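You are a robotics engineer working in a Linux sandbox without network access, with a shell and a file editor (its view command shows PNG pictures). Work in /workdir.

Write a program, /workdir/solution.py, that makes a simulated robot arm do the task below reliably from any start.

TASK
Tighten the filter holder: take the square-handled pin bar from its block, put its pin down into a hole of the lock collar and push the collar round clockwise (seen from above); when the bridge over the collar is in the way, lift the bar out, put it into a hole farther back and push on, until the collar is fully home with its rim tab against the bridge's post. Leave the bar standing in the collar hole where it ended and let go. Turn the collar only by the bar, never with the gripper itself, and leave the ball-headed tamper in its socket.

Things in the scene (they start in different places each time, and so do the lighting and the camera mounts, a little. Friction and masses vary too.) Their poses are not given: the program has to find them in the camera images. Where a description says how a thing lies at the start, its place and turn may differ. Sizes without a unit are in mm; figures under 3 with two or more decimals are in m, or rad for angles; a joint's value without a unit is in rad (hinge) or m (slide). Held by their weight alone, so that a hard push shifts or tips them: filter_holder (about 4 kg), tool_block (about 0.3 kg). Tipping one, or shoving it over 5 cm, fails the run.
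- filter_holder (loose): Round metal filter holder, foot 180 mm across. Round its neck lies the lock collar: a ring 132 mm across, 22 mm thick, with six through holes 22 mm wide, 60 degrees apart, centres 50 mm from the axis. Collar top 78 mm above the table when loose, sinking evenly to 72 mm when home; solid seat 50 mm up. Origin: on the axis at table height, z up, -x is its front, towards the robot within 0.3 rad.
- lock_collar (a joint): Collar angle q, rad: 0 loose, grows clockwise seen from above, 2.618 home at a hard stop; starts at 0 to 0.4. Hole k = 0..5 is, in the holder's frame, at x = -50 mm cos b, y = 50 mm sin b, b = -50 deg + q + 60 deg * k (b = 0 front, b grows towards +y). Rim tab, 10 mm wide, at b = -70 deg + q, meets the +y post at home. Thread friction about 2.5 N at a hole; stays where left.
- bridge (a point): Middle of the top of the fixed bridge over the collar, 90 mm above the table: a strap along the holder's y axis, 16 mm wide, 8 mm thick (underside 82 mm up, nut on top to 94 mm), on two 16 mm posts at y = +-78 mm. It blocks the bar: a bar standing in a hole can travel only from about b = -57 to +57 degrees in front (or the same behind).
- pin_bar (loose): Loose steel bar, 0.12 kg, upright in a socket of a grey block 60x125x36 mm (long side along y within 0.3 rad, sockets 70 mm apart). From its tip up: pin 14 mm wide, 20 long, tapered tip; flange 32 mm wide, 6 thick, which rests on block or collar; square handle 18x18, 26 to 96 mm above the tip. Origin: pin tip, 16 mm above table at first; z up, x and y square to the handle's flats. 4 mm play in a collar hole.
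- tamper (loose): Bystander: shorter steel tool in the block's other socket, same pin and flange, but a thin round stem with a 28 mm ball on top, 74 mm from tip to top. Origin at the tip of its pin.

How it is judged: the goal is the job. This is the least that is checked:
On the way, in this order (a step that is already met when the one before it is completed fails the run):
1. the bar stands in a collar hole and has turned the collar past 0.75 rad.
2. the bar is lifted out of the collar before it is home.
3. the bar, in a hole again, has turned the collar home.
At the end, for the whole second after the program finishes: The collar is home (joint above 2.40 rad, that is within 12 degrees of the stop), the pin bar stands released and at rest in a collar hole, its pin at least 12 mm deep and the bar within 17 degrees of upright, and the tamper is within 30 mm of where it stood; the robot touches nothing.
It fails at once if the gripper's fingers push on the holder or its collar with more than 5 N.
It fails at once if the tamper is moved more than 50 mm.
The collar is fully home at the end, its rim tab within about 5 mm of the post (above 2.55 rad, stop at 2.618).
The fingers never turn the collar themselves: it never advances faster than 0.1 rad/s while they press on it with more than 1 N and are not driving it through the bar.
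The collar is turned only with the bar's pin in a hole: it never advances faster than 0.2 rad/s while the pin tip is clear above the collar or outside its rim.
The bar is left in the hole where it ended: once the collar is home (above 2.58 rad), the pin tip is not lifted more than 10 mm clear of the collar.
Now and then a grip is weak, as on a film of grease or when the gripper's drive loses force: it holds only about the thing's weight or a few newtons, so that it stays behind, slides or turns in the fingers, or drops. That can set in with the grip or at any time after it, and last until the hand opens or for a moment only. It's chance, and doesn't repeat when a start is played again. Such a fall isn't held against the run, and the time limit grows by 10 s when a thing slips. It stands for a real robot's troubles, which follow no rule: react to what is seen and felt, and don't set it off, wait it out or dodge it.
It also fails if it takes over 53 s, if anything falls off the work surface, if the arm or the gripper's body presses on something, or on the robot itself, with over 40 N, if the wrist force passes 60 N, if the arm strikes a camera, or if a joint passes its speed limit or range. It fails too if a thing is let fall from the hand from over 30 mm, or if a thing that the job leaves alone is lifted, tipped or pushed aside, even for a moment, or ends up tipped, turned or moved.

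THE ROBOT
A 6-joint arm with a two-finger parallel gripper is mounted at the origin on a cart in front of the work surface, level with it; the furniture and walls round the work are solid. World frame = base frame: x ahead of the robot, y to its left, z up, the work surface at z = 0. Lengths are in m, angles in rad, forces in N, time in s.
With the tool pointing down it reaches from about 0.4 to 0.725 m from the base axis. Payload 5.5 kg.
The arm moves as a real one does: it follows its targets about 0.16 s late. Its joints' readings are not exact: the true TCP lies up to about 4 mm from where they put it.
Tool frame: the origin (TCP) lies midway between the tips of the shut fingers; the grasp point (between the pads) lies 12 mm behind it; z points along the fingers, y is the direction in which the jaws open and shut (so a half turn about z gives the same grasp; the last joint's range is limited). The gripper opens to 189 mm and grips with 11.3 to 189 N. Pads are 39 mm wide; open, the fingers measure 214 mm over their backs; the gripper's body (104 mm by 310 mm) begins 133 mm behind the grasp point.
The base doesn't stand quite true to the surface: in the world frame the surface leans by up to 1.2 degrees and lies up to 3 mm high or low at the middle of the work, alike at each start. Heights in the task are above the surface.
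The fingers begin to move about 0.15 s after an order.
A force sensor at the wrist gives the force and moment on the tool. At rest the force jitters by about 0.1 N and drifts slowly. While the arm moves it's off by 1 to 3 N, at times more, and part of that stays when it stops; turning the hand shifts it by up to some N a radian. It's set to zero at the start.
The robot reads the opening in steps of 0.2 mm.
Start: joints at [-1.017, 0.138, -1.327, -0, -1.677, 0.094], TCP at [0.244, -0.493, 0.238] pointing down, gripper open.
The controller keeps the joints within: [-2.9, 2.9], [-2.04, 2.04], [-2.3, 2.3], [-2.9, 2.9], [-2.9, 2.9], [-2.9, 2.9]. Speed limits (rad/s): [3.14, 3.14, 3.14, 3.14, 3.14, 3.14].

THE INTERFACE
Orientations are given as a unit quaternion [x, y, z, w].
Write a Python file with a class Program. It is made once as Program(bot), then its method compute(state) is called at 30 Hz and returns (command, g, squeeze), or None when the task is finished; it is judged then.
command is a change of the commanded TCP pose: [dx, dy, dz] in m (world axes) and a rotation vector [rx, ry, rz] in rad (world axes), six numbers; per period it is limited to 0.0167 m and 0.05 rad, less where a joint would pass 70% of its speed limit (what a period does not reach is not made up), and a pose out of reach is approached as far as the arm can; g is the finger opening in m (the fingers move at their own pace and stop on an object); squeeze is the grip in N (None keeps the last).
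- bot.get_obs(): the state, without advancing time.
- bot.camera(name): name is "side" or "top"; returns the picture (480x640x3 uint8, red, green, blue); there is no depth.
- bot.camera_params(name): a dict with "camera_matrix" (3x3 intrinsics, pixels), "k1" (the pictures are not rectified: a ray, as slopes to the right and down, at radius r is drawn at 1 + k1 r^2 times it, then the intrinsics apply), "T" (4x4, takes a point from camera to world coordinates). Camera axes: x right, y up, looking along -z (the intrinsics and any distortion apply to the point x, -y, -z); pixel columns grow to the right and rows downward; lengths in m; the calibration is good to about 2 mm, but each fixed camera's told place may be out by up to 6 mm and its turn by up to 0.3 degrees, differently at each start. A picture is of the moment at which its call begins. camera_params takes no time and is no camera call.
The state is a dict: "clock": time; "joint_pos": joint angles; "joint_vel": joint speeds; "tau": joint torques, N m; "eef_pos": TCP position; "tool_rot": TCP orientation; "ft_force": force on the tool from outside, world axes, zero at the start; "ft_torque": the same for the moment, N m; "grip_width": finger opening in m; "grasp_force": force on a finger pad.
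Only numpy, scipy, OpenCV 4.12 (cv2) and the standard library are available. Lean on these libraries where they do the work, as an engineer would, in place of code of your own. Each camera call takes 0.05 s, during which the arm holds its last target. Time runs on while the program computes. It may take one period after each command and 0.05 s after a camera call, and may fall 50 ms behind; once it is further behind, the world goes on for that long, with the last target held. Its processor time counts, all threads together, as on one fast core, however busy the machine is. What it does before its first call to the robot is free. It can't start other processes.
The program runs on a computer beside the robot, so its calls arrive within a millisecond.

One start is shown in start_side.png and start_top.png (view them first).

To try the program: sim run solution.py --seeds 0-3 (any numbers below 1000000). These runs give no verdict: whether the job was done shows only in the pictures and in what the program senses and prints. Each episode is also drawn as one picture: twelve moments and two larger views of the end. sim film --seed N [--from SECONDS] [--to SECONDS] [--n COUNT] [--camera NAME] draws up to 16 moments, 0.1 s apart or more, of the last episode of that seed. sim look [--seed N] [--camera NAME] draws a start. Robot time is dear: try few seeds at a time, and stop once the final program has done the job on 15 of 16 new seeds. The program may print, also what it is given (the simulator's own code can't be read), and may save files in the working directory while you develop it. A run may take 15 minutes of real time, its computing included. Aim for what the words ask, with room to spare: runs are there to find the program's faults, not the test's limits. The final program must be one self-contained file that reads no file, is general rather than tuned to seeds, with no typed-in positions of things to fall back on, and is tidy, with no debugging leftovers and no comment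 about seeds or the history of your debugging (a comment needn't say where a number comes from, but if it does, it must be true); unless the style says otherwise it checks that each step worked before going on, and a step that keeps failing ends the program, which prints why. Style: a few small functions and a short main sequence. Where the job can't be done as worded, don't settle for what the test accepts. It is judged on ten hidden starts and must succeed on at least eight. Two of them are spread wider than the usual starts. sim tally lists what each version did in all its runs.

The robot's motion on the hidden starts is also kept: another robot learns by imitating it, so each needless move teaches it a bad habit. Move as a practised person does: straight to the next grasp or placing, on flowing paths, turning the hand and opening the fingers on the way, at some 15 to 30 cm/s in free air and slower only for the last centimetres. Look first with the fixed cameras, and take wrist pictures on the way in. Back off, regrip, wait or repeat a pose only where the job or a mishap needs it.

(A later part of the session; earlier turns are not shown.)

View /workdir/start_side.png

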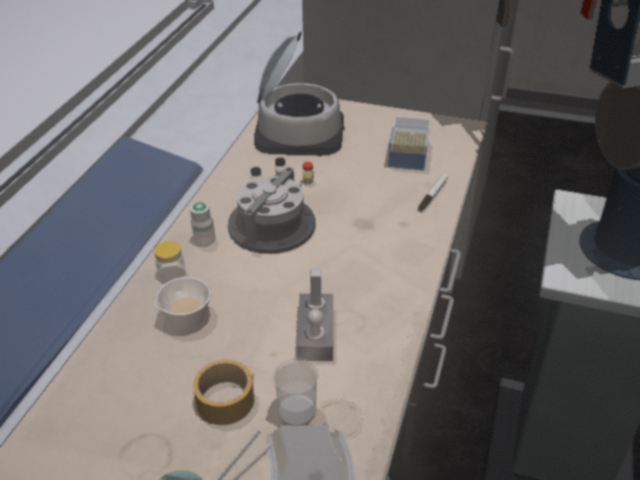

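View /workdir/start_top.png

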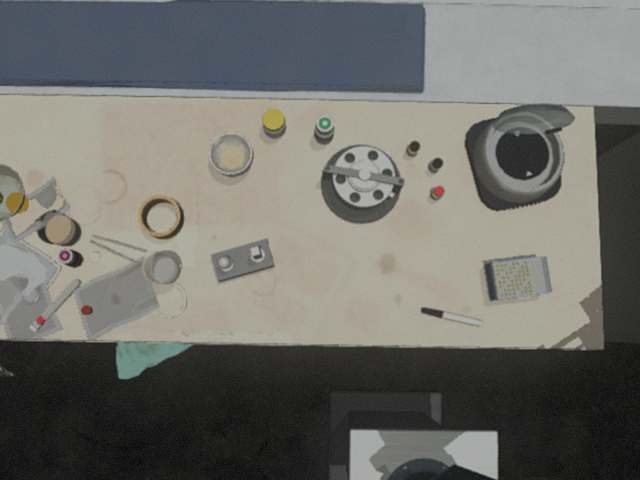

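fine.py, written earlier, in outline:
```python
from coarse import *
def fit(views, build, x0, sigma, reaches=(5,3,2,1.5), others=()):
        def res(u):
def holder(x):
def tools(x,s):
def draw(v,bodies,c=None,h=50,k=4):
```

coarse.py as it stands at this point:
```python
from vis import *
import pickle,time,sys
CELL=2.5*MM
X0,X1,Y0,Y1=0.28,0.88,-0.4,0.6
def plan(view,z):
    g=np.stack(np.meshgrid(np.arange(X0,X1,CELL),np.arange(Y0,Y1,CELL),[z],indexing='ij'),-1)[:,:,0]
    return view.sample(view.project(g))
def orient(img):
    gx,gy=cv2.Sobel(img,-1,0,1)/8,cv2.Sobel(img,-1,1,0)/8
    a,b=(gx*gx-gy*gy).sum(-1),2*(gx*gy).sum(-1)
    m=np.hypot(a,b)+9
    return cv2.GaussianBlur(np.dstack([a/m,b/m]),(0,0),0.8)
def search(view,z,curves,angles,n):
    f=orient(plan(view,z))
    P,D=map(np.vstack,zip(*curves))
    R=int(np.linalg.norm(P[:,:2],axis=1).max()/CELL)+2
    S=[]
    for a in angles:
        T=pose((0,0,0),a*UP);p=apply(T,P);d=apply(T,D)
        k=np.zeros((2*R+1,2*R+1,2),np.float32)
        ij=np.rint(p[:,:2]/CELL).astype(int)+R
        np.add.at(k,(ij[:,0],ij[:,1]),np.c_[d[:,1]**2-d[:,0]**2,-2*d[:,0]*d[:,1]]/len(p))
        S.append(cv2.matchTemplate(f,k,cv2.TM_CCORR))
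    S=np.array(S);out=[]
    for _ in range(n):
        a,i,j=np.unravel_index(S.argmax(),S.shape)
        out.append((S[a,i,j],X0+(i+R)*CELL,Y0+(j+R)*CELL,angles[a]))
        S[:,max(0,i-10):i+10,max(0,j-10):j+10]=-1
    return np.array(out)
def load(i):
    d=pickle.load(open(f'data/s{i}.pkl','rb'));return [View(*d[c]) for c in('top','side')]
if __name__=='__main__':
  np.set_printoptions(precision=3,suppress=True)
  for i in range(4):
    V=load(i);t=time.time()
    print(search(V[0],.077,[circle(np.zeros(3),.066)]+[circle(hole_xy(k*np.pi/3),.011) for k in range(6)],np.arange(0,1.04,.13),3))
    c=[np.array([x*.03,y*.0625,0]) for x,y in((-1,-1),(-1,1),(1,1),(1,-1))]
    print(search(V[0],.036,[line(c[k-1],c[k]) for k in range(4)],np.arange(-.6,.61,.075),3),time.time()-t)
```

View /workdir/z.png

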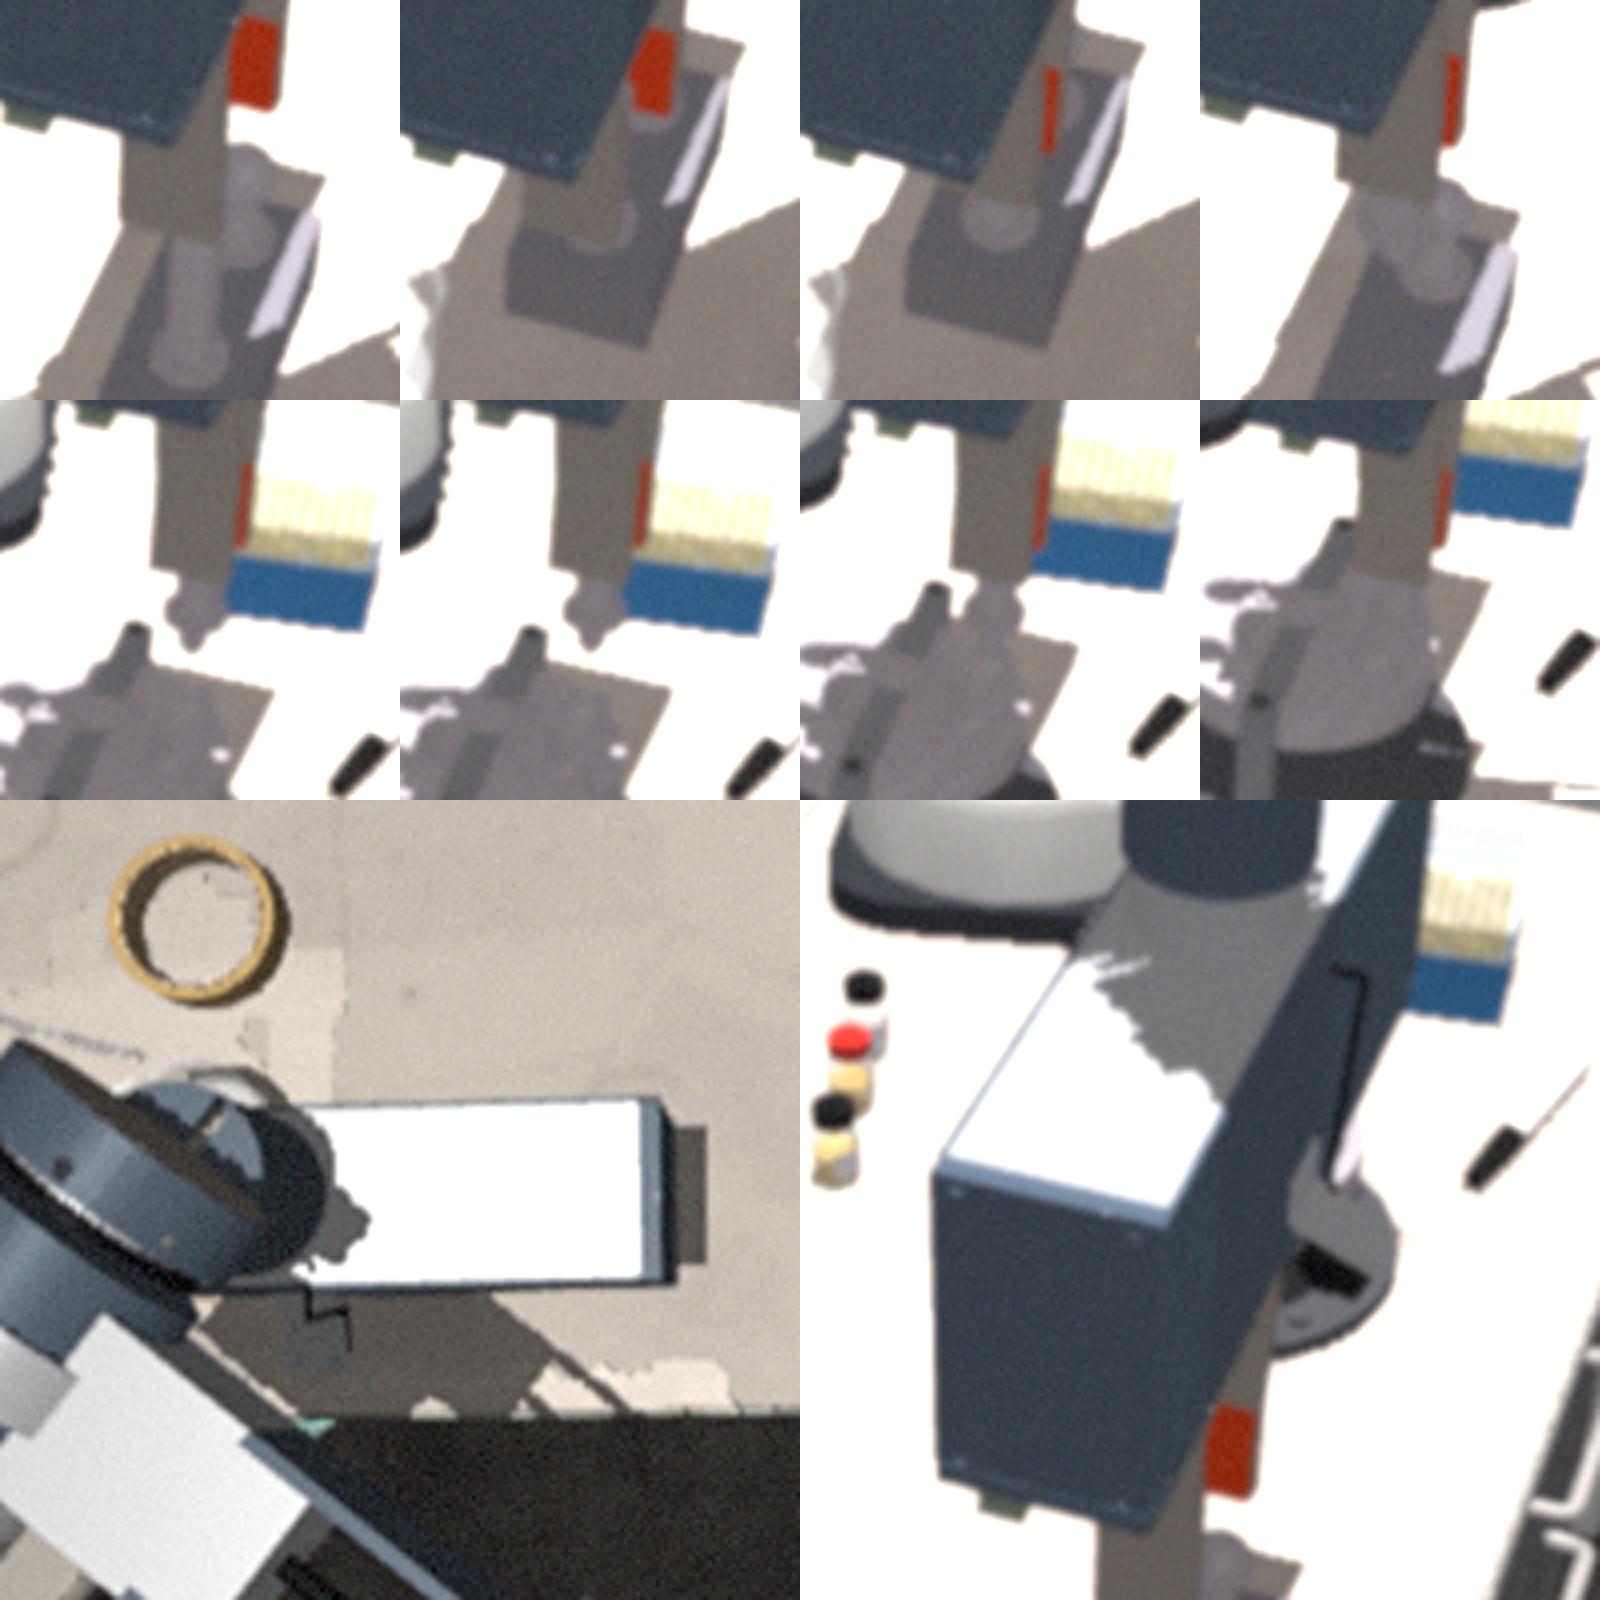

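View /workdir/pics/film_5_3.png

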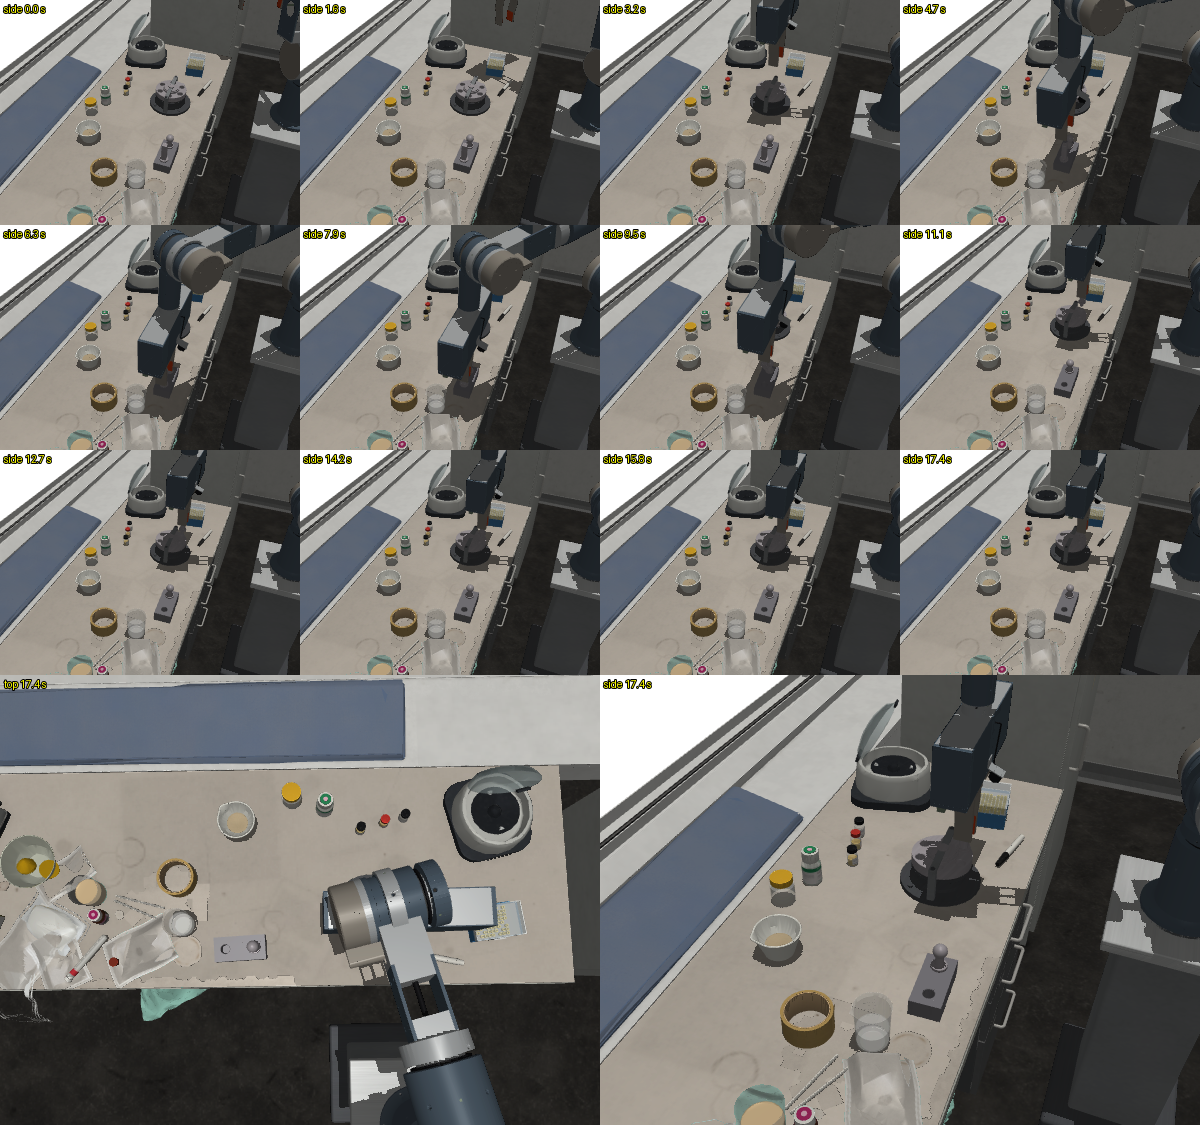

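```bash
cd /workdir; cat > grip.py <<'E'
from fine import *
log,pics=pickle.load(open('data/explore.pkl','rb'))
def hand(st):
    T=np.eye(4);T[:3,:3]=Rot.from_quat(st['tool_rot']).as_matrix()@np.diag([1,-1,-1]);T[:3,3]=st['eef_pos'];return T
def model(w,wx=75,wy=310,z0=145,z1=255,px=68,py=292):
    return [solid('box',0,0,z0,z1,wx,wy),solid('box',0,0,z1,z1+.5,px,py)]+[solid('box',0,s*(w/2+6.25),0,z0,39,12.5) for s in(-1,1)]
ims=[]
for i in (2,4,6,16,3,5,7,17):
    n,im,par,st=pics[i];v=View(im,par)
    ims.append(draw(v,[(hand(st),model(st['grip_width']*1000))],h=125,k=2)[:500,:500])
cv2.imwrite('z.png',np.vstack([np.hstack(ims[:4]),np.hstack(ims[4:])]))
E
python3 grip.py
```

View /workdir/z.png

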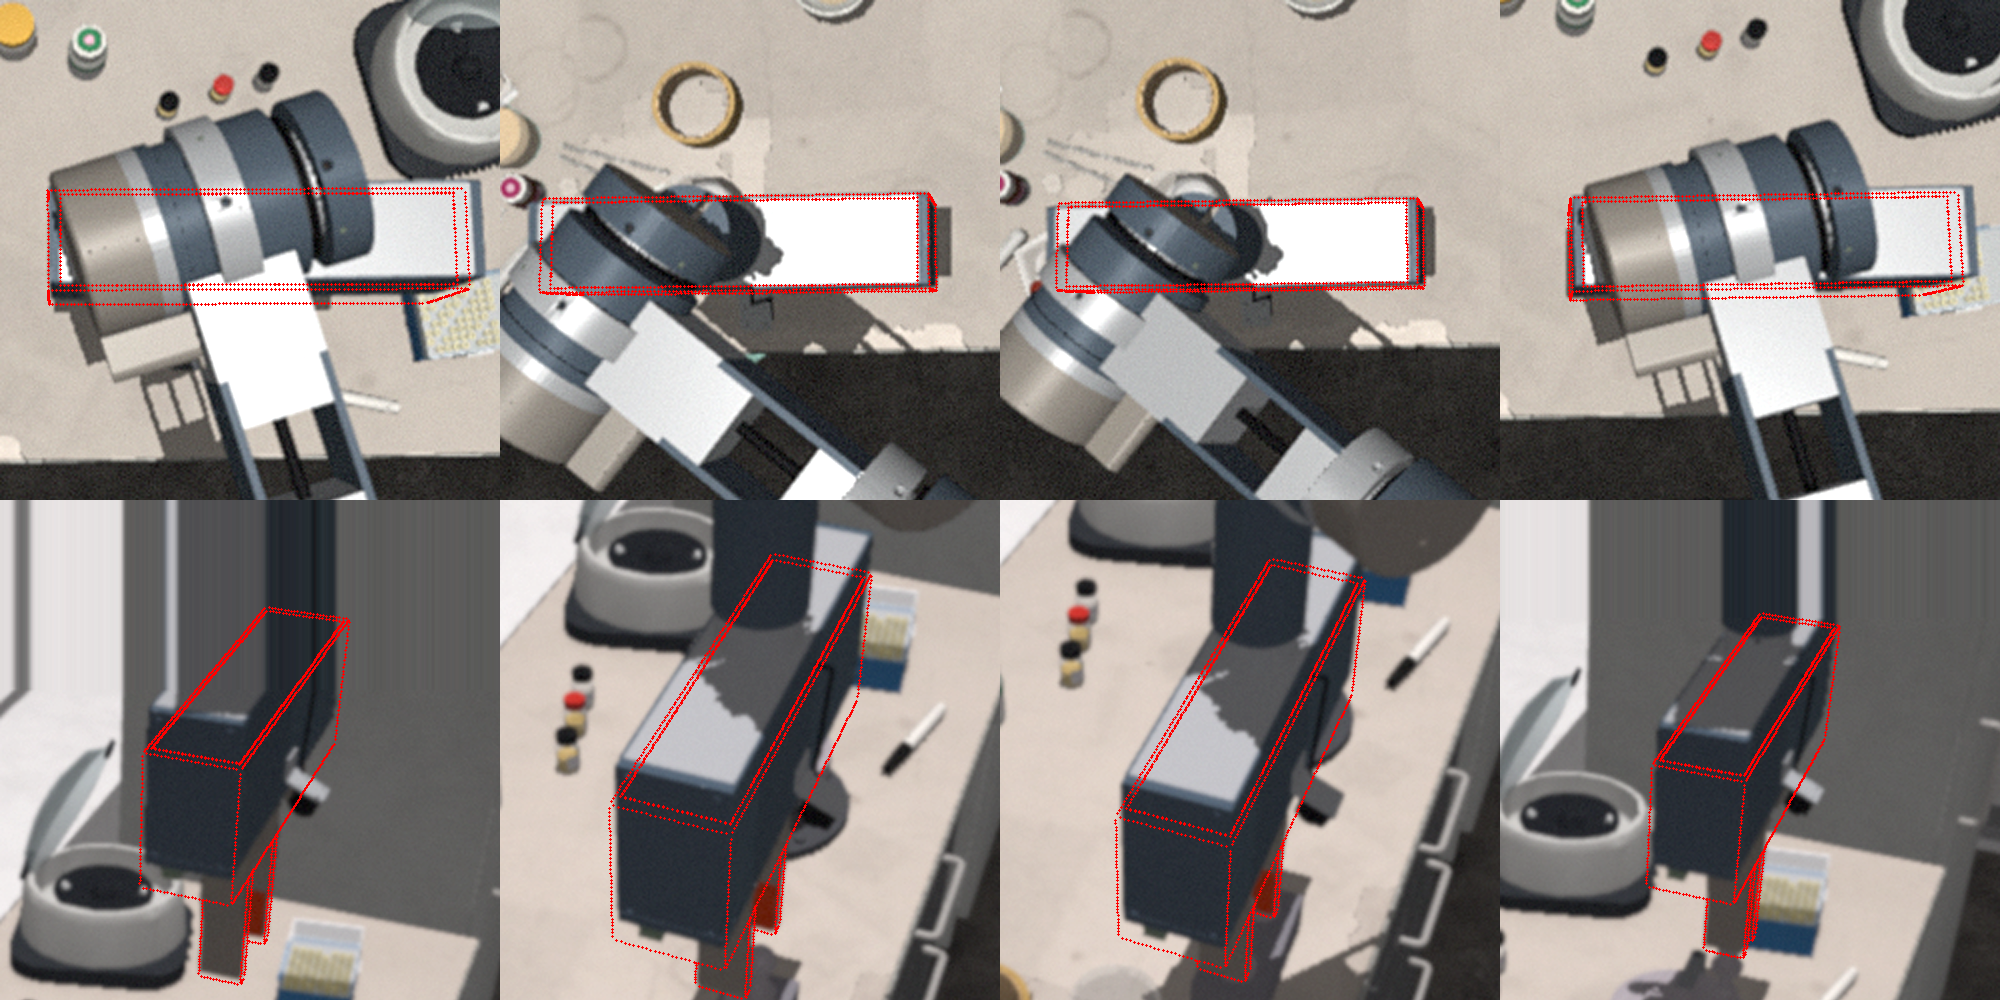

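```bash
cd /workdir; cat > gripcal.py <<'E'
from fine import *
def hand(st):
    T=np.eye(4);T[:3,:3]=Rot.from_quat(st['tool_rot']).as_matrix()@np.diag([1,-1,-1]);T[:3,3]=st['eef_pos'];return T
def S(sx,sy,sz,z,x=0,y=0):
    T=np.diag([sx,sy,sz,1.]);T[:3,3]=x,y,z;return T
def bodies(d,st):
    wx,wy,z0,z1,px,py,fw,fz=d;H=hand(st);w=st['grip_width']*1000
    return [(H@S(wx/72,wy/310,(z1-z0)/115,z0*MM),[solid('box',0,0,0,115,72,310)]),(H@S(px/68,py/292,1,z1*MM),[solid('box',0,0,0,.7,68,292)]),
      (H@S(fw/39,1,1,fz*MM),[solid('box',0,s*(w/2+6.25),0,120,39,12.5) for s in(-1,1)])]
def run(sets,show):
    cams={};items=[]
    for k,pics in enumerate(sets):
        for n,im,par,st in pics: items.append((View(im,par),st,cams.setdefault((k,n),len(cams))))
    x0=np.r_[72,310,167,283,68,292,39,0,np.zeros(6*len(cams))];sg=np.r_[5,1,9,9,5,9,3,2,np.tile([.003]*6,len(cams))];x=x0.copy()
    def build(x,v,st,c):
        e=x[8+6*c:14+6*c];D=v.T@pose(e[:3],e[3:])@np.linalg.inv(v.T)
        return [(D@T,s) for T,s in bodies(x[:8],st)]
    for reach in (7,5,4,3,2,1.5,1.5):
        obs=[]
        for v,st,c in items:
            b=build(x,v,st,c);P,n,I=v.outline(b);px=v.project(P)
            off=np.linspace(-reach,reach,int(reach*10)+1);g=v.contrast(px,n,off)
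            peak=np.zeros_like(g,bool);peak[:,1:-1]=(g[:,1:-1]>=g[:,:-2])&(g[:,1:-1]>g[:,2:])
            s=peak*g/(g+10)*np.exp(-.5*(off/reach*1.2)**2);j=s.argmax(1);r=np.arange(len(j));gb=g[r,j]
            w=(s[r,j]>0)*gb*gb/(gb*gb+64)*(px[:,1]>2)
            L=np.einsum('nij,nj->ni',np.linalg.inv([T for T,_ in b])[I],np.c_[P,np.ones(len(P))])
            obs.append((v,st,c,L,I,n,(px*n).sum(1)+off[j],w))
        def res(u):
            x=x0+u*sg
            return np.concatenate([w*((v.project(np.einsum('nij,nj->ni',np.array([T for T,_ in build(x,v,st,c)])[I,:3],L))*n).sum(1)-t) for v,st,c,L,I,n,t,w in obs]+[u*.5])
        x=x0+sg*least_squares(res,(x-x0)/sg,loss='cauchy',f_scale=reach/4,max_nfev=6).x
    np.set_printoptions(precision=2,suppress=True);print(x[:8]);print(x[8:].reshape(-1,6)*1000)
    ims=[draw(items[i][0],build(x,*items[i]),h=125,k=3)[:750,:750] for i in show]
    cv2.imwrite('z.png',np.vstack([np.hstack(ims[:2]),np.hstack(ims[2:])]))
if __name__=='__main__':
    log,pics=pickle.load(open('data/explore.pkl','rb'));run([pics[2:]],(0,2,3,15))
E
python3 gripcal.py
```

View /workdir/z.png

```text
[ 68.39 310.33 163.65 284.66  68.21 294.99  38.72   2.71]
[[ 0.23  2.14  2.31 -2.45 -0.72  6.82]
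 [ 3.01 -2.06  8.12  2.54  2.74  1.72]]
```

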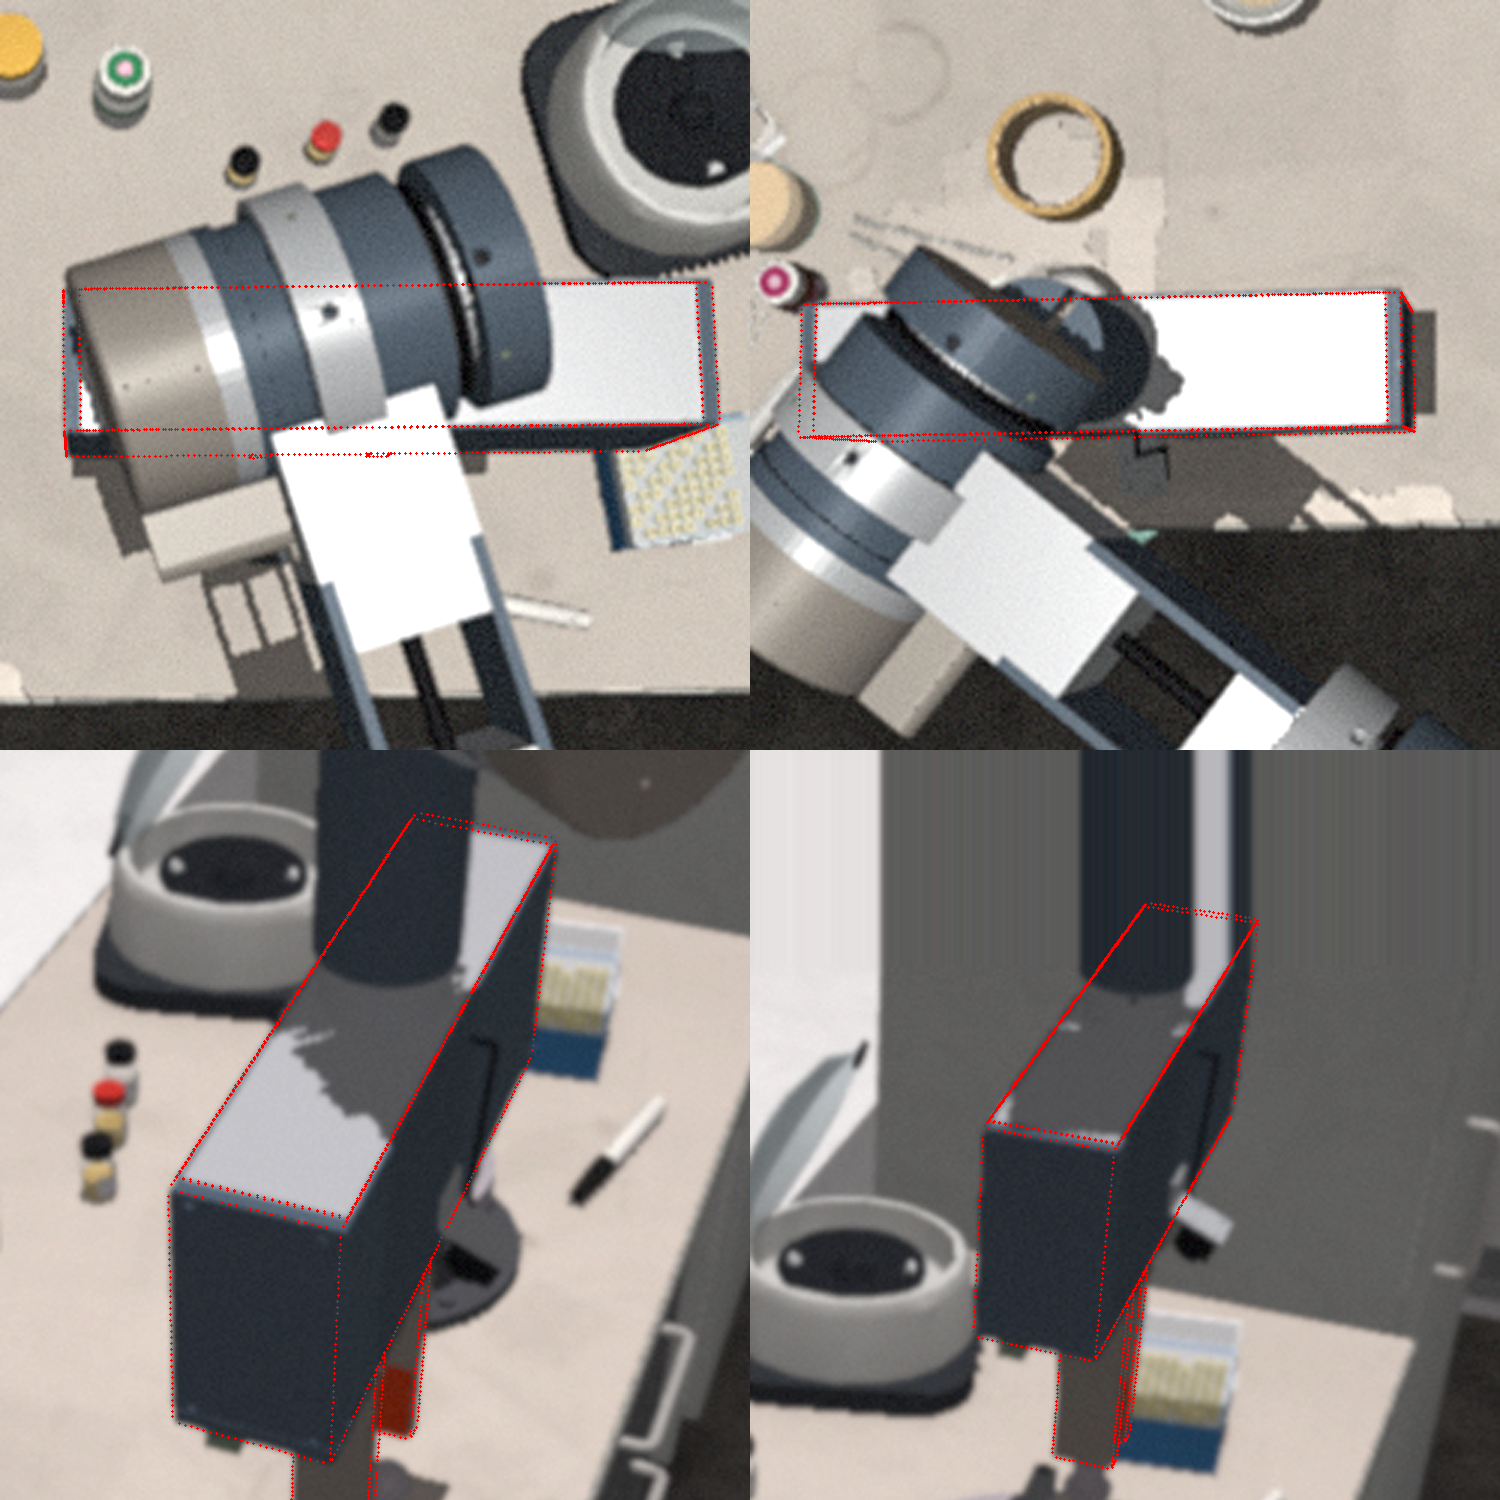

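```bash
cd /workdir; cat > solution.py <<'E'
"""Tighten the filter holder's lock collar with the pin bar.

Edge models of the things, and of the gripper itself, are fitted to both fixed cameras; seeing
the gripper takes out the cameras' mounting errors. Under the hand everything is done by feel.
"""
from collections import deque

import cv2
import numpy as np
from scipy.optimize import least_squares
from scipy.spatial.transform import Rotation

cv2.setNumThreads(1)

MM, DEG, DT = 1e-3, np.pi / 180, 1 / 30
UP = np.array([0.0, 0.0, 1.0])

HOME = 2.618              # collar angle at the stop
HOLE_RADIUS = 50 * MM     # of the circle of holes
PLAY = 4 * MM             # of the pin in a hole
PIN = 20 * MM             # length of the pin
HANDLE = 18 * MM          # width of the handle
GRIP_AT = 54 * MM         # fingertips above the pin's tip
LIFT = 62 * MM            # frees the pin however far the bar may have slid in the fingers
OPEN = 50 * MM
LIGHT, FIRM = 20.0, 70.0  # squeeze for carrying (the bar yields to a knock) and for pushing
LEVER = 0.30              # from the wrist sensor down to the pin
FAST, NEAR, SLOW, CREEP = 0.28, 0.15, 0.045, 0.015
TURN_RATE = 1.2


class Failed(Exception):
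    """The job cannot go on."""


class Lost(Exception):
    """The bar is no longer in the fingers."""


# ---------------------------------------------------------------- shapes

def pose(xyz, rotvec=(0, 0, 0)):
    T = np.eye(4)
    T[:3, :3], T[:3, 3] = cv2.Rodrigues(np.array(rotvec, float))[0], xyz
    return T


def apply(T, points):
    return points @ T[:3, :3].T + T[:3, 3]


def outward(b):
    """Unit vector at bearing b round the holder's axis: 0 towards -x, growing clockwise."""
    return np.array([-np.cos(b), np.sin(b), 0.0])


def solid(kind, x, y, z0, z1, wx, wy=None):
    """A box, rod, ball or flat ring, given in mm, as (kind, centre, half sizes)."""
    return kind, np.array([x, y, (z0 + z1) / 2]) * MM, np.array([wx, wy or wx, z1 - z0]) * MM / 2


FOOT = [solid("rod", 0, 0, 0, 10, 180)]
STRAP = [solid("box", 0, 0, 82, 90, 16, 172)]
BRIDGE = STRAP + [solid("rod", 0, 0, 90, 94, 24)] + [solid("box", 0, y, 10, 82, 16) for y in (-78, 78)]
HOLES = [solid("ring", *50 * outward(60 * DEG * k)[:2], 0, 0, 22) for k in range(6)]
COLLAR = HOLES + [solid("rod", 0, 0, -22, 0, 132)]
BLOCK = [solid("box", 0, 0, 0, 36, 60, 125)]
BAR = [solid("rod", 0, 0, 0, 20, 14), solid("rod", 0, 0, 20, 26, 32), solid("box", 0, 0, 26, 96, 18)]
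TAMPER = [solid("rod", 0, 0, 20, 26, 32), solid("rod", 0, 0, 26, 50, 14), solid("ball", 0, 0, 46, 74, 28)]
HOUSING = [solid("box", 0, 0, 161, 282, 69, 310), solid("box", 0, 0, 282, 282.7, 68, 295)]


def collar_top(q):
    return (78 - 6 * q / HOME) * MM


def holder_model(origin, yaw, q):
    T = pose(origin, yaw * UP)
    return [(T, BRIDGE), (T @ pose(collar_top(q) * UP, (50 * DEG - q) * UP), COLLAR)]


def block_model(origin, yaw, bar_yaw):
    """The block, the bar in its +y socket, and the tamper."""
    T = pose(origin, yaw * UP)
    return [(T, BLOCK), (T @ pose((0, 0.035, 0.016), (bar_yaw - yaw) * UP), BAR),
            (T @ pose((0, -0.035, 0.016)), TAMPER)]


def hand_frame(state):
    """The tool frame turned over, so that z runs from the fingertips up to the wrist."""
    return pose(state["eef_pos"], Rotation.from_quat(state["tool_rot"]).as_rotvec()) @ np.diag([1, -1, -1, 1])


def hand_model(state):
    back = state["grip_width"] / MM / 2 + 6.25
    return [(hand_frame(state), HOUSING + [solid("box", 0, y, 0, 125, 39, 12.5) for y in (-back, back)])]


def line(a, b):
    n = max(2, int(np.linalg.norm(b - a) / (3 * MM)))
    return a + np.outer(np.arange(1, n + 1) / (n + 1), b - a), np.tile((b - a) / np.linalg.norm(b - a), (n, 1))


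def circle(centre, r, u=(1, 0, 0), v=(0, 1, 0)):
    a = np.linspace(0, 2 * np.pi, int(2 * np.pi * r / (3 * MM)), endpoint=False)[:, None]
    return centre + r * (np.cos(a) * u + np.sin(a) * v), np.cos(a) * v - np.sin(a) * u


def edges(kind, c, h, eye):
    """The (points, tangents) along the edges and the silhouette of a solid seen from eye."""
    if kind == "ring":
        return [circle(c, h[0])]
    if kind == "box":
        return [line(c + h * np.roll([-1, s, t], k), c + h * np.roll([1, s, t], k))
                for k in range(3) if h[k] > MM for s in (-1, 1) for t in (-1, 1)]
    u = np.cross(eye - c, UP)
    u /= np.linalg.norm(u)
    if kind == "ball":
        return [circle(c, h[0], u, np.cross(eye - c, u) / np.linalg.norm(eye - c))]
    return ([circle(c + s * h[2] * UP, h[0]) for s in (-1, 1)]
            + [line(c + s * h[0] * u - h[2] * UP, c + s * h[0] * u + h[2] * UP) for s in (-1, 1)])


def hidden(points, eye, T, solids):
    """Which points the solids hide from eye."""
    inverse = np.linalg.inv(T)
    points, eye = apply(inverse, points), apply(inverse, eye)
    out = np.zeros(len(points), bool)
    for kind, c, h in solids:
        if kind == "ring" or h.min() < MM:
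            continue
        o, d = (points - c) / (h - 0.3 * MM), (eye - points) / (h - 0.3 * MM) + 1e-12
        round_axes = {"box": 0, "rod": 2, "ball": 3}[kind]
        near, far = 0.0, 1.0
        for k in range(round_axes, 3):
            a, b = (-1 - o[:, k]) / d[:, k], (1 - o[:, k]) / d[:, k]
            near, far = np.maximum(near, np.minimum(a, b)), np.minimum(far, np.maximum(a, b))
        if round_axes:
            o, d = o[:, :round_axes], d[:, :round_axes]
            dd, od = (d * d).sum(1), (o * d).sum(1)
            root = np.sqrt(np.maximum(od * od - dd * ((o * o).sum(1) - 1), 0))
            near, far = np.maximum(near, (-od - root) / dd), np.minimum(far, (root - od) / dd)
        out |= near < far
    return out


# ---------------------------------------------------------------- seeing

class View:
    """One picture and the means to lay a model, a list of (pose, solids), over it."""

    def __init__(self, bot, name):
        self.name, self.state = name, bot.get_obs()
        picture, params = bot.camera(name), bot.camera_params(name)
        self.K, self.k1, self.T = np.array(params["camera_matrix"]), params["k1"], np.array(params["T"])
        self.image = cv2.cvtColor(picture, cv2.COLOR_RGB2YCrCb).astype(np.float32) * np.float32([1, 2, 2])
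        self.image = cv2.GaussianBlur(self.image, (0, 0), 0.6)
        gx, gy = (cv2.Sobel(self.image, -1, *order, scale=1 / 8) for order in ((1, 0), (0, 1)))
        a, b = (cv2.transform(term, np.ones((1, 3))) for term in (gx * gx - gy * gy, 2 * gx * gy))
        strength = cv2.magnitude(a, b) + 6
        self.grain = cv2.GaussianBlur(cv2.merge([a / strength, b / strength]), (0, 0), 0.7)

    def project(self, points, error=np.eye(4)):
        T = self.T @ error
        c = (points - T[:3, 3]) @ T[:3, :3]
        slope = c[..., :2] / c[..., 2:] * (-1, 1)
        return slope * (1 + self.k1 * (slope ** 2).sum(-1, keepdims=True)) * np.diag(self.K)[:2] + self.K[:2, 2]

    def point_at(self, pixel, z):
        """The point at height z that is drawn at the pixel."""
        slope = cv2.undistortPoints(np.array([[pixel]], float), self.K, np.array([self.k1, 0, 0, 0])).ravel()
        ray = self.T[:3, :3] @ (slope[0], -slope[1], -1)
        return self.T[:3, 3] + ray * (z - self.T[2, 3]) / ray[2]

    def outline(self, model):
        """The model's visible edge points, their normals in the picture and their bodies' numbers."""
        eye, rows = self.T[:3, 3], []
        for body, (T, solids) in enumerate(model):
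            local_eye = apply(np.linalg.inv(T), eye)
            p, d = map(np.vstack, zip(*[e for s in solids for e in edges(*s, local_eye)]))
            rows.append((apply(T, p), apply(T, p + MM * d), np.full(len(p), body)))
        points, ahead, body = map(np.concatenate, zip(*rows))
        pixels = self.project(points)
        keep = ~np.any([hidden(points, eye, *b) for b in model], axis=0)
        keep &= ((pixels > 3) & (pixels < (636, 476))).all(1)
        along = self.project(ahead[keep]) - pixels[keep]
        return points[keep], along[:, ::-1] * (1, -1) / np.linalg.norm(along, axis=1, keepdims=True), body[keep]

    def scores(self, model, reach, shift=(0, 0)):
        """How well the model's edges lie along the picture's, for each shift within reach pixels."""
        points, n, _ = self.outline(model)
        if len(points) < 10:
            return np.zeros((2 * reach + 1, 2 * reach + 1))
        pixels = np.rint(self.project(points) + shift).astype(int)
        low, size = pixels.min(0), np.ptp(pixels, axis=0) + 1
        template = np.zeros((size[1], size[0], 2), np.float32)
        np.add.at(template, tuple((pixels - low).T[::-1]), np.c_[n[:, 0] ** 2 - n[:, 1] ** 2, 2 * n[:, 0] * n[:, 1]])
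        crop = np.c_[np.eye(2), reach - low]
        window = cv2.warpAffine(self.grain, crop, tuple(size + 2 * reach), flags=cv2.INTER_NEAREST)
        return cv2.matchTemplate(window, template, cv2.TM_CCORR) / len(points)

    def match(self, model, reach, shift=(0, 0)):
        """The best score and its shift."""
        _, score, _, at = cv2.minMaxLoc(self.scores(model, reach, shift))
        return score, np.add(shift, at) - float(reach)

    def edge_offsets(self, pixels, normals, reach):
        """How far along each normal the nearest clear edge lies, and a weight for it."""
        steps = np.linspace(-reach, reach, int(10 * reach) + 1)
        at = (pixels[:, None] + steps[:, None] * normals[:, None]).astype(np.float32)
        half = np.float32(0.7 * normals[:, None])
        sides = [cv2.remap(self.image, at + s * half, None, cv2.INTER_CUBIC) for s in (-1, 1)]
        contrast = np.linalg.norm(sides[1] - sides[0], axis=-1)
        inner = contrast[:, 1:-1]
        inner = inner * (inner >= contrast[:, :-2]) * (inner > contrast[:, 2:])
        best = (inner / (inner + 10) * np.exp(-0.7 * (steps[1:-1] / reach) ** 2)).argmax(1)
        peak = inner[np.arange(len(best)), best]
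        return steps[best + 1], peak ** 2 / (peak ** 2 + 64)

    def fit(self, build, angles, shift):
        """Refine the shift and the angles of build(*angles) to a fraction of a pixel.

        Returns the angles, a point amid the matched edges, and the pixel where that point is seen.
        """
        model = build(*angles)
        points, normals, body = self.outline(model)
        local = np.einsum("nij,nj->ni", np.linalg.inv([T for T, _ in model])[body], np.c_[points, np.ones(len(body))])

        def placed(x):
            return np.einsum("nij,nj->ni", np.array([T[:3] for T, _ in build(*x[2:])])[body], local)

        def across(x):
            return ((self.project(placed(x)) + x[:2]) * normals).sum(1)

        x = np.r_[shift, angles]
        for reach in (2.5, 1.8, 1.4):
            offsets, weight = self.edge_offsets(self.project(placed(x)) + x[:2], normals, reach)
            target = across(x) + offsets
            x = least_squares(lambda y: weight * (across(y) - target), x,
                              loss="cauchy", f_scale=reach / 4, x_scale="jac", max_nfev=4).x
        anchor = np.average(placed(x), axis=0, weights=weight + 1e-9)
        return x[2:], anchor, self.project(anchor) + x[:2]


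def search(view, solids, z, yaws, count):
    """The likeliest (origin, yaw) within the arm's reach for a flat shape lying at height z."""
    middle, reach = np.array([0.56, 0.15, z]), 190
    maps = np.array([view.scores([(pose(middle, yaw * UP), solids)], reach) for yaw in yaws])
    best, found = maps.max(0), []
    while len(found) < count and best.max() > 0:
        column, row = cv2.minMaxLoc(best)[3]
        point = view.point_at(view.project(middle) + (column - reach, row - reach), z)
        if point[0] > 0.3 and 0.35 < np.hypot(*point[:2]) < 0.85:
            found.append((point - z * UP, yaws[maps[:, row, column].argmax()]))
        cv2.circle(best, (column, row), 10, 0, -1)
    return found


class Scene:
    """Where the things are, in the frame of the arm's own readings."""

    def __init__(self, bot):
        self.bot, self.sightings, self.origins = bot, [], {}
        self.errors = {"top": np.eye(4), "side": np.eye(4)}
        self.first = top, side = View(bot, "top"), View(bot, "side")
        self.find_holder(top, side)
        self.find_block(top, side)
        self.adjust()

    def note(self, view, thing, anchor, pixel):
        self.sightings.append((view, thing, anchor - self.origins.get(thing, 0), pixel))

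    def find_holder(self, top, side):
        face = HOLES + [solid("ring", 0, 0, 0, 0, 132)]
        for origin, turn in search(top, face, collar_top(0.2), np.arange(0, 60, 7.5) * DEG, 1):
            yaw = max(np.arange(-0.6, 0.61, 0.04), key=lambda a: top.match([(pose(origin, a * UP), STRAP)], 1)[0])
            q = (yaw - turn + 50 * DEG + 0.25) % (60 * DEG) - 0.25
            score, shift = top.match(holder_model(origin, yaw, q), 3)
            if score > 0.25:
                break
        else:
            raise Failed("the filter holder is not to be seen")
        self.origins["holder"] = origin
        (self.yaw, self.q), *seen = top.fit(lambda *a: holder_model(origin, *a), (yaw, q), shift)
        self.note(top, "holder", *seen)
        model = holder_model(origin, self.yaw, self.q)
        shift = side.match(model + [(pose(origin), FOOT)], 14)[1]
        self.note(side, "holder", *side.fit(lambda: model, (), shift)[1:])

    def find_block(self, top, side):
        face = [solid("box", 0, 0, -0.1, 0.1, 60, 125)]
        guesses = [(origin, yaw + flip) for origin, yaw in search(top, face, 0.036, np.arange(-0.64, 0.65, 0.08), 3)
                   for flip in (0, np.pi)]
        matches = [(top.match(block_model(*g, 0), 3), side.match(block_model(*g, 0), 14)) for g in guesses]
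        totals = [a[0] + b[0] for a, b in matches]
        if max(totals, default=0) < 0.5:
            raise Failed("the block with the bar is not to be seen")
        (origin, yaw), shifts = guesses[np.argmax(totals)], [m[1] for m in matches[np.argmax(totals)]]
        self.origins["block"] = origin
        (yaw,), *seen = top.fit(lambda a: block_model(origin, a, 0), (yaw,), shifts[0])
        self.note(top, "block", *seen)
        self.bar_yaw = max(np.arange(-0.75, 0.76, 0.1), key=lambda a: sum(
            view.match(block_model(origin, yaw, a)[1:2], 1, shift)[0] for view, shift in zip((top, side), shifts)))
        model = block_model(origin, yaw, self.bar_yaw)
        self.note(side, "block", *side.fit(lambda: model, (), shifts[1])[1:])
        self.socket = model[1][0][:3, 3] - origin

    def sight_hand(self, camera):
        """Take a picture of the gripper, whose pose is known, to correct that camera."""
        view = View(self.bot, camera)
        model = hand_model(view.state)
        score, shift = view.match(model, 12)
        if score > 0.15:
            self.note(view, "hand", *view.fit(lambda: model, (), shift)[1:])

    def adjust(self):
        """Solve for both cameras' mounting errors and the things' places from all the sightings."""
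        def unpack(x):
            return ({name: pose(e[:3], e[3:]) for name, e in zip(self.errors, x[:12].reshape(2, 6))},
                    dict(zip(self.origins, x[12:].reshape(-1, 3))))

        def misfit(x):
            errors, origins = unpack(x)
            pixels = [view.project(offset + origins.get(thing, 0), errors[view.name]) - pixel
                      for view, thing, offset, pixel in self.sightings]
            return np.r_[np.ravel(pixels) / 0.4, x[:12] / 0.003, x[14::3] / 0.005]

        start = np.r_[np.zeros(12), np.ravel(list(self.origins.values()))]
        self.errors, self.origins = unpack(least_squares(misfit, start, method="lm", max_nfev=60).x)

    def bar_tip(self):
        return self.origins["block"] + self.socket

    def in_hole(self, b):
        """TCP position and yaw with the bar seated at bearing b, the jaws across the way it goes."""
        tip = self.origins["holder"] + HOLE_RADIUS * outward(b - self.yaw) + (collar_top(self.q) - PIN) * UP
        return np.r_[tip + GRIP_AT * UP, self.yaw - b]

    def bearing(self, point):
        d = point[:3] - self.origins["holder"]
        return np.arctan2(d[1], -d[0]) + self.yaw


# ---------------------------------------------------------------- moving

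def above(place, height):
    return place + (0, 0, height, 0)


class Arm:
    """Moves the downward tool by places (x, y, z, yaw).

    A goal runs along straight legs and the command is its running mean, so legs flow together.
    """

    WINDOW = np.hanning(12)[1:-1] / np.hanning(12).sum()

    def __init__(self, state):
        self.wrenches = deque(maxlen=4)
        self.sense(state)
        self.goal, self.sent = self.place.copy(), self.place.copy()
        self.trail = np.tile(self.goal, (len(self.WINDOW), 1))
        self.opening, self.squeeze, self.holding = OPEN, LIGHT, False
        self.tare()

    def sense(self, state):
        self.state, frame = state, hand_frame(state)
        self.place = np.r_[frame[:3, 3], np.arctan2(frame[1, 0], frame[0, 0])]
        torque = state["ft_torque"]
        self.wrenches.append(np.array([-torque[1] / LEVER, torque[0] / LEVER, state["ft_force"][2]]))

    def tare(self):
        self.zero = np.mean(self.wrenches, axis=0)

    def force(self):
        """Force on the pin. Its level part is taken from the moment, which drifts far less."""
        return self.wrenches[-1] - self.zero

    def tick(self):
        if self.holding and self.state["grip_width"] < HANDLE - 4 * MM:
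            self.holding = False
            raise Lost
        self.trail = np.vstack([self.trail[1:], self.goal])
        step = np.clip(self.WINDOW @ self.trail - self.sent, -0.04, 0.04)
        step[:3] /= max(1, np.linalg.norm(step[:3]) / 0.016)
        self.sent += step
        yield np.r_[step[:3], 0, 0, step[3]], self.opening, self.squeeze

    def nudge(self, offset):
        """Shift the motion under way at once."""
        self.goal = self.goal + np.r_[offset, 0]
        self.trail += np.r_[offset, 0]

    def halt(self):
        self.goal = self.place.copy()
        self.trail[:] = self.goal

    def move(self, place, speed, stop=lambda: False):
        """Run the goal to place; halts and returns True if stop() comes true on the way."""
        leg = place - self.goal
        ticks = max(1, round(max(np.linalg.norm(leg[:3]) / speed, abs(leg[3]) / TURN_RATE) / DT))
        for _ in range(ticks):
            if stop():
                self.halt()
                return True
            self.goal = self.goal + leg / ticks
            yield from self.tick()
        return False

    def wait(self, seconds, until=lambda: False):
        for _ in range(round(seconds / DT)):
            if until():
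                return True
            yield from self.tick()
        return until()

    def near(self, place, distance):
        return np.linalg.norm(place[:3] - self.place[:3]) < distance

    def swing(self, place, height):
        """Go to place on a curve round the base, at the given height in between."""
        start = self.goal
        ends = np.array([[np.hypot(*p[:2]), np.arctan2(p[1], p[0]), p[2], p[3]] for p in (start, place)])
        legs = max(1, round(np.linalg.norm((place - start)[:2]) / 0.04))
        for u in np.arange(1, legs + 1) / legs:
            r, a, z, yaw = ends[0] + u * (ends[1] - ends[0])
            z += max(0, height - z) * min(1, 2 * np.sin(np.pi * u))
            yield from self.move(np.array([r * np.cos(a), r * np.sin(a), z, yaw]), FAST)


# ---------------------------------------------------------------- the job

def calibrate(arm, scene):
    """Look at the hand with both cameras as it slows down at the end of a swing."""
    yield from arm.wait(0.2)
    for camera in ("top", "side"):
        scene.sight_hand(camera)
        yield from arm.tick()
    scene.adjust()


def grip(arm, place):
    """Bring the open fingers down round the standing bar's handle and close them."""
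    arm.holding, arm.opening, arm.squeeze = False, OPEN, LIGHT
    yield from arm.wait(1, lambda: arm.state["grip_width"] > OPEN - 15 * MM)
    arm.tare()

    def struck():
        return arm.force()[2] > 10

    if arm.goal[2] > place[2] + 50 * MM:
        yield from arm.move(above(place, 48 * MM), NEAR)
    if (yield from arm.move(place, NEAR * 0.7, struck)):
        raise Failed("the fingers struck something on the way down to the handle")
    yield from arm.wait(0.6, lambda: arm.near(place, 6 * MM))
    arm.opening = 0.0
    yield from arm.wait(1.2, lambda: arm.state["grip_width"] < HANDLE + 1 * MM)
    yield from arm.wait(0.1)
    if abs(arm.state["grip_width"] - HANDLE) > 4 * MM:
        raise Failed(f"the fingers closed to {arm.state['grip_width'] / MM:.0f} mm, not on the handle")
    arm.holding = True


def lift_out(arm, place):
    """Lift the bar standing at place; if it stays behind, take it again."""
    for _ in range(4):
        arm.squeeze = LIGHT
        try:
            yield from arm.move(above(place, 10 * MM), 2 * SLOW)
            yield from arm.move(above(place, LIFT + 15 * MM), NEAR * 1.3)
            yield from arm.wait(0.5, lambda: arm.place[2] > place[2] + 40 * MM)
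            return
        except Lost:
            print("the bar stayed behind: gripping it again")
            yield from grip(arm, place)
    raise Failed("the bar keeps slipping out of the fingers")


def lower(arm, seat):
    """Lower the bar until it bears, giving way where the pin's taper meets the hole's edge.

    Returns whether it was felt to bear.
    """
    def bears():
        side = arm.force() * (1, 1, 0)
        size = np.linalg.norm(side)
        if size > 1.5 and arm.place[2] < seat[2] + PIN + 3 * MM:
            arm.nudge(side / size * min(size - 1.5, 5) * 0.06 * MM)
        return arm.force()[2] > 4

    def down_to(height):
        return np.r_[arm.goal[:2], seat[2] + height, seat[3]]

    for _ in range(5):
        if not ((arm.goal[2] > seat[2] and (yield from arm.move(down_to(-3 * MM), SLOW, bears)))
                or (yield from arm.move(down_to(-8 * MM), CREEP, bears))
                or (yield from arm.wait(0.25, bears))):
            return False
        arm.halt()
        side = arm.force() * (1, 1, 0)
        if arm.place[2] < seat[2] + 7 * MM or np.linalg.norm(side) < 0.4 * arm.force()[2]:
            break
        arm.nudge(1.5 * MM * side / np.linalg.norm(side))
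        yield from arm.wait(0.3, lambda: arm.force()[2] < 3)
    return True


def push(arm, scene, end, feel_for_stop):
    """Carry the pin round the holder's axis to bearing end, turning the hand with it.

    Returns "done", "stop" (a hard stop), "free" (the pin drives nothing) or "weak" (the jaws gave).
    """
    arm.squeeze = FIRM
    start = b = scene.bearing(arm.goal)
    base = arm.goal - scene.in_hole(b)
    loads = []
    while True:
        at = scene.bearing(arm.place)
        radial, force = outward(at - scene.yaw), arm.force()
        load = force @ np.cross(UP, radial)
        travel = (at - start) * HOLE_RADIUS
        loads.append(load)
        outcome = ("weak" if arm.state["grip_width"] > HANDLE + 1.5 * MM else
                   "stop" if load > min(max(np.median(loads), 2.5), 5) + 5 else
                   "free" if travel > 2 * PLAY + 3 * MM and max(loads) < 0.8 else
                   "done" if at > end - 1.5 * DEG else None)
        if outcome or len(loads) > 5 / DT:
            arm.halt()
            return outcome or "weak"
        give = np.clip(force @ radial - np.clip(force @ radial, -1.5, 1.5), -5, 5) * radial
        give += np.clip(force[2] - 4, 0, 5) * UP
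        arm.nudge(0.04 * MM * give)
        base += np.r_[0.04 * MM * give, 0]
        b = min(end, b + (CREEP if b > feel_for_stop else 1.2 * SLOW) / HOLE_RADIUS * DT)
        hover = 3 * MM - (b - start) * 6 * MM / HOME
        arm.goal = above(scene.in_hole(b) + base, hover)
        yield from arm.tick()


def job(arm, bot):
    scene = Scene(bot)
    yield from arm.swing(above(np.r_[scene.bar_tip(), scene.bar_yaw], GRIP_AT + 75 * MM), 0.19)
    yield from calibrate(arm, scene)
    place = above(np.r_[scene.bar_tip(), scene.bar_yaw], GRIP_AT)
    yield from grip(arm, place)
    for stroke in range(3):
        yield from lift_out(arm, place)
        b = (scene.q + 5 * DEG) % (60 * DEG) - 55 * DEG
        yield from arm.swing(above(scene.in_hole(b), LIFT), scene.in_hole(b)[2] + LIFT + 15 * MM)
        if stroke == 0:
            yield from calibrate(arm, scene)
        seat = scene.in_hole(b)
        yield from arm.move(above(seat, PIN + 12 * MM), NEAR * 0.7)
        arm.tare()
        felt = yield from lower(arm, seat)
        print("seat", felt, (arm.place - seat) / MM, arm.force())
        home = b + HOME - scene.q + PLAY / HOLE_RADIUS
        last = home < 50 * DEG
        outcome = yield from push(arm, scene, home + 10 * DEG if last else 40 * DEG, home - 8 * DEG)
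        at = scene.bearing(arm.place)
        scene.q += at - PLAY / HOLE_RADIUS - b
        print("push", outcome, scene.q, (arm.place - scene.in_hole(at)) / MM, arm.force())
        place = arm.place + scene.in_hole(at - 3 * DEG) - scene.in_hole(at)
        if outcome != "done":
            break
    yield from arm.move(place, SLOW)
    felt = yield from lower(arm, scene.in_hole(at - 3 * DEG))
    print("end", felt, (arm.place - scene.in_hole(at - 3 * DEG)) / MM)
    arm.holding, arm.opening = False, OPEN
    yield from arm.wait(1, lambda: arm.state["grip_width"] > HANDLE + 8 * MM)
    yield from arm.move(above(arm.goal, 75 * MM), NEAR * 1.3)
    yield from arm.wait(0.45)


class Program:
    def __init__(self, bot):
        self.arm = Arm(bot.get_obs())
        self.steps = job(self.arm, bot)

    def compute(self, state):
        self.arm.sense(state)
        try:
            return next(self.steps, None)
        except Failed as reason:
            print("giving up:", reason)
            return None
E
cat > offline.py <<'E'
import pickle,time,sys,glob,numpy as np,cv2
import solution as S
np.set_printoptions(precision=4,suppress=True,linewidth=160)
class Bot:
    def __init__(s,d): s.d=d
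    def get_obs(s): return s.d['st']
    def camera(s,n): return s.d[n][0]
    def camera_params(s,n): return s.d[n][1]
def draw(v,raw,model,shift,h=50,k=4):
    P,n,I=v.outline(model);px=v.project(P)+shift
    c=np.rint(px.mean(0)).astype(int)
    im=cv2.getRectSubPix(raw[...,::-1].copy(),(2*h+1,2*h+1),(float(c[0]),float(c[1])))
    im=cv2.convertScaleAbs(cv2.resize(im,None,fx=k,fy=k,interpolation=cv2.INTER_CUBIC),alpha=1.3)
    for p in ((px-c+h+.5)*k-.5): cv2.circle(im,tuple(np.rint(p).astype(int)),1,(0,0,255),-1)
    return im
if __name__=='__main__':
  for i in range(4):
    d=pickle.load(open(f'data/s{i}.pkl','rb'));t=time.process_time();sc=S.Scene(Bot(d))
    print(round(time.process_time()-t,2),sc.origins,sc.yaw,sc.q,sc.bar_yaw,sc.socket)
  log,pics=pickle.load(open('data/explore.pkl','rb'))
  for n,im,par,st in pics[4:6]+pics[12:14]:
    sc.bot=Bot({n:(im,par),'st':st});t=time.process_time();sc.sight_hand(n);t1=time.process_time();sc.adjust()
    print(n,round(t1-t,3),round(time.process_time()-t1,3),sc.bar_tip(),sc.in_hole(sc.q-np.radians(50)))
E
OMP_NUM_THREADS=1 python3 offline.py
```

```text
0.79 {'holder': array([ 0.6851,  0.156 , -0.0051]), 'block': array([0.5749, 0.3941, 0.0012])} -0.30669043843041477 0.20745211100818028 -0.2500000000000001 [0.    0.035 0.016]
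0.81 {'holder': array([ 0.6637,  0.123 , -0.0001]), 'block': array([0.496 , 0.2822, 0.0021])} 0.2704654844723677 0.16890247330262814 -0.2500000000000001 [-0.0128 -0.0326  0.016 ]
0.78 {'holder': array([ 0.5347,  0.0922, -0.0048]), 'block': array([0.592 , 0.3114, 0.001 ])} -0.2476853899731835 0.2718561874055976 -0.050000000000000155 [0.0016 0.035  0.016 ]
0.77 {'holder': array([ 0.5154,  0.0955, -0.0014]), 'block': array([0.4257, 0.4189, 0.0012])} 0.046671751466625215 0.25593896997272153 0.04999999999999982 [-0.001  0.035  0.016]
top 0.034 0.01 [0.4251 0.4548 0.0174] [0.4764 0.0656 0.11   0.6634]
side 0.047 0.011 [0.425  0.4556 0.0142] [0.4766 0.0656 0.1063 0.6634]
top 0.043 0.013 [0.4246 0.4555 0.0141] [0.4755 0.0651 0.106  0.6634]
side 0.041 0.014 [0.4247 0.4557 0.0133] [0.4755 0.0649 0.1037 0.6634]
```

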